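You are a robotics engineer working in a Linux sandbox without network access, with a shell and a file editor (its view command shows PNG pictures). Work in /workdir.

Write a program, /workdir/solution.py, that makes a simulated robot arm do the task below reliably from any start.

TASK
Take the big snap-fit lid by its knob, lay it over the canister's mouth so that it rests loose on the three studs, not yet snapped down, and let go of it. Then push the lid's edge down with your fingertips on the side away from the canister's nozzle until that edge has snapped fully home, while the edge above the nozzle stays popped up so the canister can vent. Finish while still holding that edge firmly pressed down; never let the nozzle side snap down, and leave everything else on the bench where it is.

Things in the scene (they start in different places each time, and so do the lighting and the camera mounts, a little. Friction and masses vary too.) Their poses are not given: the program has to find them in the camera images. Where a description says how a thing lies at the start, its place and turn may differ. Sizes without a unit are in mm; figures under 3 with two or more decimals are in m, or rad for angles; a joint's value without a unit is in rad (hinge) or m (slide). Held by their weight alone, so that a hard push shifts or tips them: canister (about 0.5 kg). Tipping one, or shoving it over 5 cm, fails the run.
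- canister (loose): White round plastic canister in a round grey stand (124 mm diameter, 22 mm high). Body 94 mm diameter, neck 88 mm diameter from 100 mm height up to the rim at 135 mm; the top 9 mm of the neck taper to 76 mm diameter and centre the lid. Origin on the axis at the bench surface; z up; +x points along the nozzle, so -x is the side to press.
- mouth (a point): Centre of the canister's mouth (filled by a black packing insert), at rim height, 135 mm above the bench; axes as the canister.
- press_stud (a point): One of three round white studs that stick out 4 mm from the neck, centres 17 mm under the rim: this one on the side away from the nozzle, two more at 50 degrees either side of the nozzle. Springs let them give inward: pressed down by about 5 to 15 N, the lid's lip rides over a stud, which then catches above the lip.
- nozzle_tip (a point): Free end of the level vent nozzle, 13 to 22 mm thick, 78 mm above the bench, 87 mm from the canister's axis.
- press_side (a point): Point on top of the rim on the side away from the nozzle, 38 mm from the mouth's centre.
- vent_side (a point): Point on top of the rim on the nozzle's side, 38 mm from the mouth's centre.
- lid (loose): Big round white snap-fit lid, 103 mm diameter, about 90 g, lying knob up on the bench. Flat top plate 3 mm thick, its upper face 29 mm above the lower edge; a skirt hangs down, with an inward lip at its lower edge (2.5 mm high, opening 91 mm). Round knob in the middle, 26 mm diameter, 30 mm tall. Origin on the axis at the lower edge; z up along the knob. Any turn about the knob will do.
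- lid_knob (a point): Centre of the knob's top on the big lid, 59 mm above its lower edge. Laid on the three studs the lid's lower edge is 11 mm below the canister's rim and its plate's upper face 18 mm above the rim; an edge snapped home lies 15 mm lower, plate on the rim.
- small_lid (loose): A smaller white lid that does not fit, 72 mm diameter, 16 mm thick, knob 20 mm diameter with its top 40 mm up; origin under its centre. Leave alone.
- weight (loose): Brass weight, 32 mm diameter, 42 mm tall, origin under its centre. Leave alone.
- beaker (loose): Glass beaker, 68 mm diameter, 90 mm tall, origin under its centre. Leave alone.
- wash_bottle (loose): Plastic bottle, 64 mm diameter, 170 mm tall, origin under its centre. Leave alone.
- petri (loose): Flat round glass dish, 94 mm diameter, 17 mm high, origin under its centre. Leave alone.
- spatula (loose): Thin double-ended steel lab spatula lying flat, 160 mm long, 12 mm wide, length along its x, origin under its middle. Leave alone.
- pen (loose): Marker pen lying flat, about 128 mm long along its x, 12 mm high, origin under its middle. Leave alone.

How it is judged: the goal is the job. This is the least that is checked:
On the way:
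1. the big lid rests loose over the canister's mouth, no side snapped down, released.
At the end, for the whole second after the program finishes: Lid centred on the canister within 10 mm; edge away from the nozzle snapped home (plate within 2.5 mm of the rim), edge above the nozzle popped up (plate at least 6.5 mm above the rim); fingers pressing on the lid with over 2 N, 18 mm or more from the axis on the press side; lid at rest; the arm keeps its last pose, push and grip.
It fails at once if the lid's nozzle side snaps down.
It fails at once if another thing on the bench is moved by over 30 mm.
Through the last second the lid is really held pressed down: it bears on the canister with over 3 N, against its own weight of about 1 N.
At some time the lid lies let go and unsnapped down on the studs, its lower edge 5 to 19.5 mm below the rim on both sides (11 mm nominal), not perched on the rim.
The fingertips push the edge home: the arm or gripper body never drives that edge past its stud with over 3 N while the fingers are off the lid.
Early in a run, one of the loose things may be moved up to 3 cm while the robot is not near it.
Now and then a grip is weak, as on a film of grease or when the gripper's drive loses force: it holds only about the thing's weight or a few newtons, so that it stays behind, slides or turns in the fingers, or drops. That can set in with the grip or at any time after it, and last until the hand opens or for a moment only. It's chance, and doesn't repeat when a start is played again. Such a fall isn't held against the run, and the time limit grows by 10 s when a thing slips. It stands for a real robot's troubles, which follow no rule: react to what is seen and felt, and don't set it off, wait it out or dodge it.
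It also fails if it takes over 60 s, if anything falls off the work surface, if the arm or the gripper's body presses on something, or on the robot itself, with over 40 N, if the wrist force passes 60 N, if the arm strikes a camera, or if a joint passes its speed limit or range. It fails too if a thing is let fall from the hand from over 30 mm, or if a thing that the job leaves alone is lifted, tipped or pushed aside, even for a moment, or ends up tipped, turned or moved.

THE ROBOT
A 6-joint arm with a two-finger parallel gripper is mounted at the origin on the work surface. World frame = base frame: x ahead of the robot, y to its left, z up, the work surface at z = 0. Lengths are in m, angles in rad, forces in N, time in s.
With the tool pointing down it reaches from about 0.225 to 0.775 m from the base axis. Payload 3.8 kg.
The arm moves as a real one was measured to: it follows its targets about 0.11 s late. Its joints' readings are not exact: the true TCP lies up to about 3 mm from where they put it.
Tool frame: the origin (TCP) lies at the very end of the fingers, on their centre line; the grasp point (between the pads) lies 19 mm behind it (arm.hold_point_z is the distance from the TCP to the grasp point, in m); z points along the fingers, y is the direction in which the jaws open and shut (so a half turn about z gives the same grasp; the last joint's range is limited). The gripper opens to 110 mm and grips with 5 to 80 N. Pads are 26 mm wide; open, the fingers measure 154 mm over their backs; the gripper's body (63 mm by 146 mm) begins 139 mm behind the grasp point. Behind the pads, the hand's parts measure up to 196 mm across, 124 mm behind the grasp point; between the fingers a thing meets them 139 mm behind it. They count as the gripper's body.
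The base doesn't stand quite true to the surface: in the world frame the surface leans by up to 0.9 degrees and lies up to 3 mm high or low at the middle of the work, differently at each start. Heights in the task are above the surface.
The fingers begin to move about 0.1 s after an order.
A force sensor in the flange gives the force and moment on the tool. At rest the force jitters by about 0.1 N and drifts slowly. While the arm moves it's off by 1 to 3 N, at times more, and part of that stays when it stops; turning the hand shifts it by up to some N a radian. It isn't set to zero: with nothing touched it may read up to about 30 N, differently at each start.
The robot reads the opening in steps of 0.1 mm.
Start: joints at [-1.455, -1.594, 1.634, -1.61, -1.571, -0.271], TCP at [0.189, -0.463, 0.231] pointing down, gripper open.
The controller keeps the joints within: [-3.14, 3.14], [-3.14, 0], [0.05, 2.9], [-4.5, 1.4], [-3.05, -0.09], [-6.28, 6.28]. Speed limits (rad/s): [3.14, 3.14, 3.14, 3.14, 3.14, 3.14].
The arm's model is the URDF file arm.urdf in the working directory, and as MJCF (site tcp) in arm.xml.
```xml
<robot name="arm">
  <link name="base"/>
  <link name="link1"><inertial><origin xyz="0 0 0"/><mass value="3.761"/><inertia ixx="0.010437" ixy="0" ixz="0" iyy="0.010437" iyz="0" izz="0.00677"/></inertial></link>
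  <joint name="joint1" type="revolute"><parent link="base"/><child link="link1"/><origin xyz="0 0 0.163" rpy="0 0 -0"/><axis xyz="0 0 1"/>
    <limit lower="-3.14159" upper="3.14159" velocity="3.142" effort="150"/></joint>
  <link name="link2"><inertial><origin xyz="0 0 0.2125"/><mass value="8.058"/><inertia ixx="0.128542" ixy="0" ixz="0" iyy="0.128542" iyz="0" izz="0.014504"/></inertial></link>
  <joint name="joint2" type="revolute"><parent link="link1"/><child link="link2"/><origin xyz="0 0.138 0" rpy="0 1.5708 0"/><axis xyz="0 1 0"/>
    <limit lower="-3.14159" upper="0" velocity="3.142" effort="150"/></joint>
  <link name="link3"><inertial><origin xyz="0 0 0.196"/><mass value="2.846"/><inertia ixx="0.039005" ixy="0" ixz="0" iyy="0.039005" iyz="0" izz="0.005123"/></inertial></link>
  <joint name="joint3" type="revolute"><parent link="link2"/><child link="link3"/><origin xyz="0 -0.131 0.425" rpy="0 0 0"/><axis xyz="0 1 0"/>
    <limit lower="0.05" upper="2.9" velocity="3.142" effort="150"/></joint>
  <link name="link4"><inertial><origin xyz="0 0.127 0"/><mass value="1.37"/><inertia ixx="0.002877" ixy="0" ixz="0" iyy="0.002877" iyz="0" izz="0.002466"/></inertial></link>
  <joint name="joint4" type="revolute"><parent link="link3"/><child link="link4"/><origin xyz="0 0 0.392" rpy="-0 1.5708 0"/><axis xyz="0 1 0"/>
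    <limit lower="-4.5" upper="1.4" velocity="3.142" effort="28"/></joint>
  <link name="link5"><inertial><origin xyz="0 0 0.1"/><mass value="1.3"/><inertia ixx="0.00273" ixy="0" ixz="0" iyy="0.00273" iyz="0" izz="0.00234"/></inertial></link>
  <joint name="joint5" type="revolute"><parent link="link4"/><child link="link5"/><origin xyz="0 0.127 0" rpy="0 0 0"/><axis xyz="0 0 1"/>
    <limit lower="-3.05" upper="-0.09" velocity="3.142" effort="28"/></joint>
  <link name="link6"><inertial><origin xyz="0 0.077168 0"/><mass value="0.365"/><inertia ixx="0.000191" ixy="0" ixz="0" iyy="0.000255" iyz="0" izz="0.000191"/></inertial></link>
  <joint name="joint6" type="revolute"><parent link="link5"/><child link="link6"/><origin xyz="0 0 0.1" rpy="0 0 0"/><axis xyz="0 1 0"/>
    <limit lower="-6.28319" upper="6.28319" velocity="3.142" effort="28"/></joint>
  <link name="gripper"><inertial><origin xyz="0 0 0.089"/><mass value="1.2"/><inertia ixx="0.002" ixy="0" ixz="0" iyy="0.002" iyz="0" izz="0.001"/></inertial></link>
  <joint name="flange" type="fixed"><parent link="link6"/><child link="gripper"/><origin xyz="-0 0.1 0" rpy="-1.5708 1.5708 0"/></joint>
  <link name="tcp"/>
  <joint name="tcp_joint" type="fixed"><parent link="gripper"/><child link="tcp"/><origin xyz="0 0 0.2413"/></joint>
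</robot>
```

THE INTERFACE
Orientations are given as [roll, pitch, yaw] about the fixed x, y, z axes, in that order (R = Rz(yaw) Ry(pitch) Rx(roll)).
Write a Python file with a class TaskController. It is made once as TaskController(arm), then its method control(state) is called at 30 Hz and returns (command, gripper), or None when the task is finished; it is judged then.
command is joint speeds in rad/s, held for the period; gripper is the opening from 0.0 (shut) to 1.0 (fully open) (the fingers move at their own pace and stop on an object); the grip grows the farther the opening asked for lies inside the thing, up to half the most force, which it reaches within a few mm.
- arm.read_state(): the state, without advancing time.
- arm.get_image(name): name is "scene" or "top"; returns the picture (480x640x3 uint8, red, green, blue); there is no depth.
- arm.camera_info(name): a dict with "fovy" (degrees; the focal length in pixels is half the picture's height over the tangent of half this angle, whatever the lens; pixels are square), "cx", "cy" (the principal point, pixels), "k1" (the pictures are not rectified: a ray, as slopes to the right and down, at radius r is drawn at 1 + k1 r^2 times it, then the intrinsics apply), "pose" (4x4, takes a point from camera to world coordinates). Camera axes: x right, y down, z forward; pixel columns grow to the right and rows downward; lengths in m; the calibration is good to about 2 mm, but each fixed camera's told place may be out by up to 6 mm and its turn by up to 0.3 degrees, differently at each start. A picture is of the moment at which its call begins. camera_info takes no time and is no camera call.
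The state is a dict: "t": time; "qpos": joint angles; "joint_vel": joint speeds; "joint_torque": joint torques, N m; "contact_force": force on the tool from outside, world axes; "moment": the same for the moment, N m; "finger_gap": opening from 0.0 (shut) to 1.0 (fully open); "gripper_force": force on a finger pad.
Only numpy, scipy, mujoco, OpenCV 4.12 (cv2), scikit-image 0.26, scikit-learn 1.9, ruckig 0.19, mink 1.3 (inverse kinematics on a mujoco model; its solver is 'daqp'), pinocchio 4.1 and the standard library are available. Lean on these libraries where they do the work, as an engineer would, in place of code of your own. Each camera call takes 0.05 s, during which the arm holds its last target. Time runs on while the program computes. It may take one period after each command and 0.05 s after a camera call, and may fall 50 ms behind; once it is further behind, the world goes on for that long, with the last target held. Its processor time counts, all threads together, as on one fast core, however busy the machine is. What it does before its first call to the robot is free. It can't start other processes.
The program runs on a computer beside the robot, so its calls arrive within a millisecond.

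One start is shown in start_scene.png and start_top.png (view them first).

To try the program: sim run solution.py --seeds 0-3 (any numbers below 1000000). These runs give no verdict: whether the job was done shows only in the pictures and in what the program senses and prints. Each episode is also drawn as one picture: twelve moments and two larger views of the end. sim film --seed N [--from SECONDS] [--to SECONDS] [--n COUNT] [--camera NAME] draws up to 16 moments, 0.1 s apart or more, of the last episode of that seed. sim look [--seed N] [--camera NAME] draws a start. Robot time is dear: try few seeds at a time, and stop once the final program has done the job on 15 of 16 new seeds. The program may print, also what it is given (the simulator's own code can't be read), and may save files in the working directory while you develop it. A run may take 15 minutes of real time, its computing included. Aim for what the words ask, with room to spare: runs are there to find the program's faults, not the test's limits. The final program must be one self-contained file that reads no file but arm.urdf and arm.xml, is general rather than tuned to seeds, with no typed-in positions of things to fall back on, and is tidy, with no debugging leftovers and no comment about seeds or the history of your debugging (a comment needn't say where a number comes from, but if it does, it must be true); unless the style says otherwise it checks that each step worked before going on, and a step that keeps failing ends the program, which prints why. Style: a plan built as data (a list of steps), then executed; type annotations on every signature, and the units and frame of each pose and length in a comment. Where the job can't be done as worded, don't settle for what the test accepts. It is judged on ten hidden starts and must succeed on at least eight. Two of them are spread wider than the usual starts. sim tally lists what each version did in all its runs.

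View /workdir/start_scene.png

View /workdir/start_top.png

```bash
cd /workdir; ls -la; cat arm.xml; sim --help; sim run --help; sim look --help; sim film --help; nproc
```

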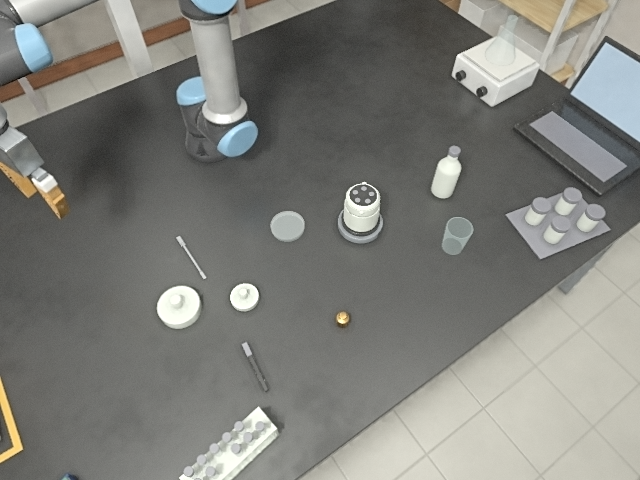

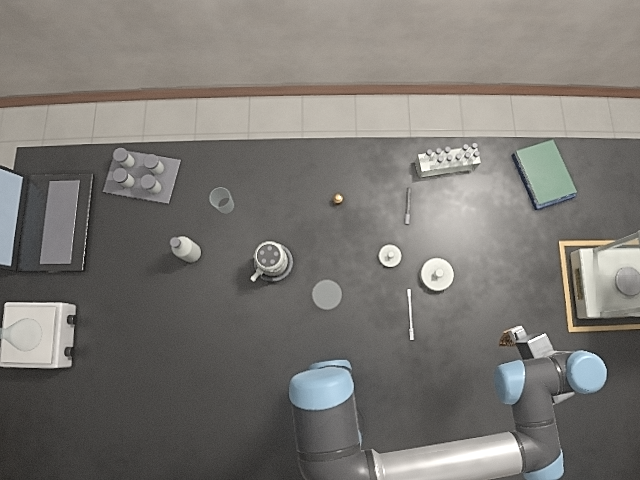

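```text
total 816
drwxr-xr-x  3 agent agent   4096 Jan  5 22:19 .
drwxr-xr-x 23 root  root    4096 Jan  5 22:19 ..
-rw-r--r--  1 agent agent   2853 Jan  1  1970 arm.urdf
-rw-r--r--  1 agent agent   1907 Jan  1  1970 arm.xml
drwxr-xr-x  2 agent agent   4096 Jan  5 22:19 pics
-rw-r--r--  1 agent agent 407565 Jan  1  1970 start_scene.png
-rw-r--r--  1 agent agent 405279 Jan  1  1970 start_top.png
<mujoco model="arm">
  <compiler angle="radian" eulerseq="XYZ"/>
  <worldbody>
    <body name="link1" pos="0 0 0.163" euler="0 0 -0">
      <joint name="joint1" axis="0 0 1" range="-3.14159 3.14159" armature="2.93"/>
      <inertial pos="0 0 0" mass="3.761" fullinertia="0.010437 0.010437 0.00677 0 0 0"/>
      <body name="link2" pos="0 0.138 0" euler="0 1.5708 0">
        <joint name="joint2" axis="0 1 0" range="-3.14159 0" armature="2.94"/>
        <inertial pos="0 0 0.2125" mass="8.058" fullinertia="0.128542 0.128542 0.014504 0 0 0"/>
        <body name="link3" pos="0 -0.131 0.425" euler="0 0 0">
          <joint name="joint3" axis="0 1 0" range="0.05 2.9" armature="2.6"/>
          <inertial pos="0 0 0.196" mass="2.846" fullinertia="0.039005 0.039005 0.005123 0 0 0"/>
          <body name="link4" pos="0 0 0.392" euler="-0 1.5708 0">
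            <joint name="joint4" axis="0 1 0" range="-4.5 1.4" armature="0.307"/>
            <inertial pos="0 0.127 0" mass="1.37" fullinertia="0.002877 0.002877 0.002466 0 0 0"/>
            <body name="link5" pos="0 0.127 0" euler="0 0 0">
              <joint name="joint5" axis="0 0 1" range="-3.05 -0.09" armature="0.302"/>
              <inertial pos="0 0 0.1" mass="1.3" fullinertia="0.00273 0.00273 0.00234 0 0 0"/>
              <body name="link6" pos="0 0 0.1" euler="0 0 0">
                <joint name="joint6" axis="0 1 0" range="-6.28319 6.28319" armature="0.292"/>
                <inertial pos="0 0.077168 0" mass="0.365" fullinertia="0.000191 0.000255 0.000191 0 0 0"/>
                <body name="gripper" pos="-0 0.1 0" euler="-1.5708 1.5708 0">
                  <inertial pos="0 0 0.089" mass="1.2" diaginertia="0.002 0.002 0.001"/>
                  <site name="tcp" pos="0 0 0.2413"/>
                </body>
              </body>
            </body>
          </body>
        </body>
      </body>
    </body>
  </worldbody>
</mujoco>usage: sim [-h] {run,look,film,tally} ...

positional arguments:
  {run,look,film,tally}

options:
  -h, --help            show this help message and exit
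usage: sim run [-h] [--seeds SEEDS] [--film] program

positional arguments:
  program

options:
  -h, --help     show this help message and exit
  --seeds SEEDS
  --film
usage: sim look [-h] [--seed SEED] [--camera CAMERA]

options:
  -h, --help       show this help message and exit
  --seed SEED
  --camera CAMERA
usage: sim film [-h] [--seed SEED] [--from START] [--to STOP] [--n N]
                [--camera CAMERA]

options:
  -h, --help       show this help message and exit
  --seed SEED
  --from START
  --to STOP
  --n N
  --camera CAMERA
4
```

```bash
cd /workdir; mkdir -p data; cat > probe.py <<'E'
import numpy as np, pickle, time, os
class TaskController:
    def __init__(s, arm):
        s.arm=arm
    def control(s, st):
        a=s.arm
        d={n:dict(info=a.camera_info(n), imgs=[a.get_image(n) for _ in range(3)]) for n in ("scene","top")}
        d['st']=st
        print(st, [x for x in dir(a) if not x.startswith('_')], a.hold_point_z)
        for n in ("scene","top"): print(d[n]['info'])
        name='data/p_%.6f.pkl'%d['top']['info']['pose'][0][3]
        print(name)
        pickle.dump(d,open(name,'wb'))
        return None
E
time sim run probe.py --seeds 0-3; ls data pics; time sim look --seed 5
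```

```text
seed 0: ran (1.6 s)
  peaks (forces smoothed over 0.04 s; joint_speed as a share of its limit): {'wrist_N': 0.02, 'joint_speed': 0.0}
  printed:
    {'t': 0.0, 'qpos': array([-1.4553  , -1.594296,  1.6338  , -1.610304, -1.5708  , -0.271308]), 'joint_vel': array([ 0.00079643, -0.00064372, -0.00086015, -0.00110209, -0.00124948,
           -0.00016939]), 'joint_torque': array([-1.04525477e-01, -2.29391921e+01, -2.45924913e+01, -2.90095755e+00,
           -1.36643614e-02,  2.17317959e-02]), 'contact_force': array([ 2.2951729 ,  4.06433418, -6.78562489]), 'moment': array([ 0.14637524, -0.1440165 , -0.03614704]), 'gripper_force': 0.0, 'finger_gap': 1.0000180995475114} ['Unreachable', 'camera_info', 'get_image', 'hold_point_z', 'read_state'] 0.0189
    {'fovy': 53.396425653563284, 'cx': 320.4660519666758, 'cy': 240.4619335526205, 'k1': -0.024733478614574034, 'pose': array([[ 0.51293259,  0.72659401, -0.45712286,  1.08752478],
           [ 0.85837478, -0.42815171,  0.28262846, -0.30635692],
           [ 0.00963821, -0.53735208, -0.84330294,  1.11679071],
           [ 0.        ,  0.        ,  0.        ,  1.        ]])}
    {'fovy': 54.99667533590208, 'cx': 329.248749150036, 'cy': 243.09374087662493, 'k1': -0.09489914751522688, 'pose': array([[-0.02120979, -0.97470777,  0.22247452,  0.23983577],
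           [-0.99971886,  0.02303594,  0.00561629,  0.01022178],
           [-0.01059915, -0.22229286, -0.97492233,  1.46749289],
           [ 0.        ,  0.        ,  0.        ,  1.        ]])}
    data/p_0.239836.pkl
seed 1: ran (1.6 s)
  peaks (forces smoothed over 0.04 s; joint_speed as a share of its limit): {'wrist_N': 0.04, 'joint_speed': 0.0}
  printed:
    {'t': 0.0, 'qpos': array([-1.4553  , -1.594296,  1.6338  , -1.610304, -1.5708  , -0.271296]), 'joint_vel': array([-0.00018017,  0.00036922, -0.0009376 , -0.0002324 ,  0.00137184,
            0.00111416]), 'joint_torque': array([  0.34388889, -23.33755077, -24.53792014,  -2.87262838,
             0.08090732,   0.0506125 ]), 'contact_force': array([ 0.50938252, -4.12204617, -1.75644018]), 'moment': array([-0.04475149, -0.00164303,  0.00028264]), 'gripper_force': 0.0, 'finger_gap': 1.0000180995475114} ['Unreachable', 'camera_info', 'get_image', 'hold_point_z', 'read_state'] 0.0189
    {'fovy': 53.396425653563284, 'cx': 320.4660519666758, 'cy': 240.4619335526205, 'k1': -0.024733478614574034, 'pose': array([[ 5.41545400e-01,  6.93811614e-01, -4.74714677e-01,
             1.10337235e+00],
           [ 8.40670981e-01, -4.47571473e-01,  3.04880434e-01,
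            -3.17552045e-01],
           [-9.39161356e-04, -5.64185449e-01, -8.25647562e-01,
             1.07193517e+00],
           [ 0.00000000e+00,  0.00000000e+00,  0.00000000e+00,
             1.00000000e+00]])}
    {'fovy': 54.99667533590208, 'cx': 329.248749150036, 'cy': 243.09374087662493, 'k1': -0.09489914751522688, 'pose': array([[-3.55148091e-02, -9.75604479e-01,  2.16643943e-01,
             2.40435475e-01],
           [-9.99332384e-01,  3.65284911e-02,  6.75120192e-04,
             3.42697705e-02],
           [-8.57232663e-03, -2.16475331e-01, -9.76250453e-01,
             1.48966327e+00],
           [ 0.00000000e+00,  0.00000000e+00,  0.00000000e+00,
             1.00000000e+00]])}
    data/p_0.240435.pkl
seed 2: ran (1.6 s)
  peaks (forces smoothed over 0.04 s; joint_speed as a share of its limit): {'wrist_N': 0.03, 'joint_speed': 0.0}
  printed:
    {'t': 0.0, 'qpos': array([-1.4553  , -1.594296,  1.6338  , -1.610304, -1.5708  , -0.271296]), 'joint_vel': array([-0.00075134, -0.00096184,  0.00069912,  0.00063549,  0.00093894,
           -0.0006799 ]), 'joint_torque': array([-2.05672338e-01, -2.29844187e+01, -2.46000469e+01, -2.90650741e+00,
           -1.68667613e-02, -3.91379771e-02]), 'contact_force': array([-0.17470634, -1.36735118, -5.88907907]), 'moment': array([-0.01470872,  0.08595772, -0.01870816]), 'gripper_force': 0.0, 'finger_gap': 1.0000180995475114} ['Unreachable', 'camera_info', 'get_image', 'hold_point_z', 'read_state'] 0.0189
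    {'fovy': 53.396425653563284, 'cx': 320.4660519666758, 'cy': 240.4619335526205, 'k1': -0.024733478614574034, 'pose': array([[ 5.06555079e-01,  7.28015687e-01, -4.61947087e-01,
             1.10362496e+00],
           [ 8.62207367e-01, -4.28113269e-01,  2.70772019e-01,
            -3.02328954e-01],
           [-6.39400372e-04, -5.35455123e-01, -8.44563439e-01,
             1.10027612e+00],
           [ 0.00000000e+00,  0.00000000e+00,  0.00000000e+00,
             1.00000000e+00]])}
    {'fovy': 54.99667533590208, 'cx': 329.248749150036, 'cy': 243.09374087662493, 'k1': -0.09489914751522688, 'pose': array([[-0.07717851, -0.97049183,  0.22844929,  0.22944417],
           [-0.99698637,  0.0769273 , -0.01001797,  0.03448876],
           [-0.00785163, -0.228534  , -0.97350427,  1.48992632],
           [ 0.        ,  0.        ,  0.        ,  1.        ]])}
    data/p_0.229444.pkl
seed 3: ran (1.6 s)
  peaks (forces smoothed over 0.04 s; joint_speed as a share of its limit): {'wrist_N': 0.03, 'joint_speed': 0.0}
  printed:
    {'t': 0.0, 'qpos': array([-1.4553  , -1.594296,  1.6338  , -1.610304, -1.5708  , -0.271296]), 'joint_vel': array([-0.0008409 ,  0.00057415, -0.00029884,  0.00107879, -0.00066225,
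           -0.00070357]), 'joint_torque': array([-3.94477514e-01, -2.33854606e+01, -2.45848286e+01, -2.82578819e+00,
           -2.12398833e-02, -7.81830166e-03]), 'contact_force': array([1.99360446, 0.15946162, 0.51329855]), 'moment': array([ 0.0017134 , -0.0240879 , -0.01295025]), 'gripper_force': 0.0, 'finger_gap': 1.0000180995475114} ['Unreachable', 'camera_info', 'get_image', 'hold_point_z', 'read_state'] 0.0189
    {'fovy': 53.396425653563284, 'cx': 320.4660519666758, 'cy': 240.4619335526205, 'k1': -0.024733478614574034, 'pose': array([[ 0.51231522,  0.73196958, -0.44916995,  1.08928779],
           [ 0.85876652, -0.43219863,  0.27518069, -0.31108179],
           [ 0.00729326, -0.52671137, -0.85001291,  1.10850997],
           [ 0.        ,  0.        ,  0.        ,  1.        ]])}
    {'fovy': 54.99667533590208, 'cx': 329.248749150036, 'cy': 243.09374087662493, 'k1': -0.09489914751522688, 'pose': array([[ 0.07732443, -0.97343118,  0.21552883,  0.22424133],
           [-0.99699412, -0.07654989,  0.01195176,  0.02677453],
           [ 0.00486449, -0.21580514, -0.97642433,  1.48518592],
           [ 0.        ,  0.        ,  0.        ,  1.        ]])}
    data/p_0.224241.pkl
4 run
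data:
p_0.224241.pkl
p_0.229444.pkl
p_0.239836.pkl
p_0.240435.pkl

pics:
picture: /workdir/pics/look_1.png

real	0m9.883s
user	0m0.045s
sys	0m0.016s

real	0m3.953s
user	0m0.043s
sys	0m0.011s
```

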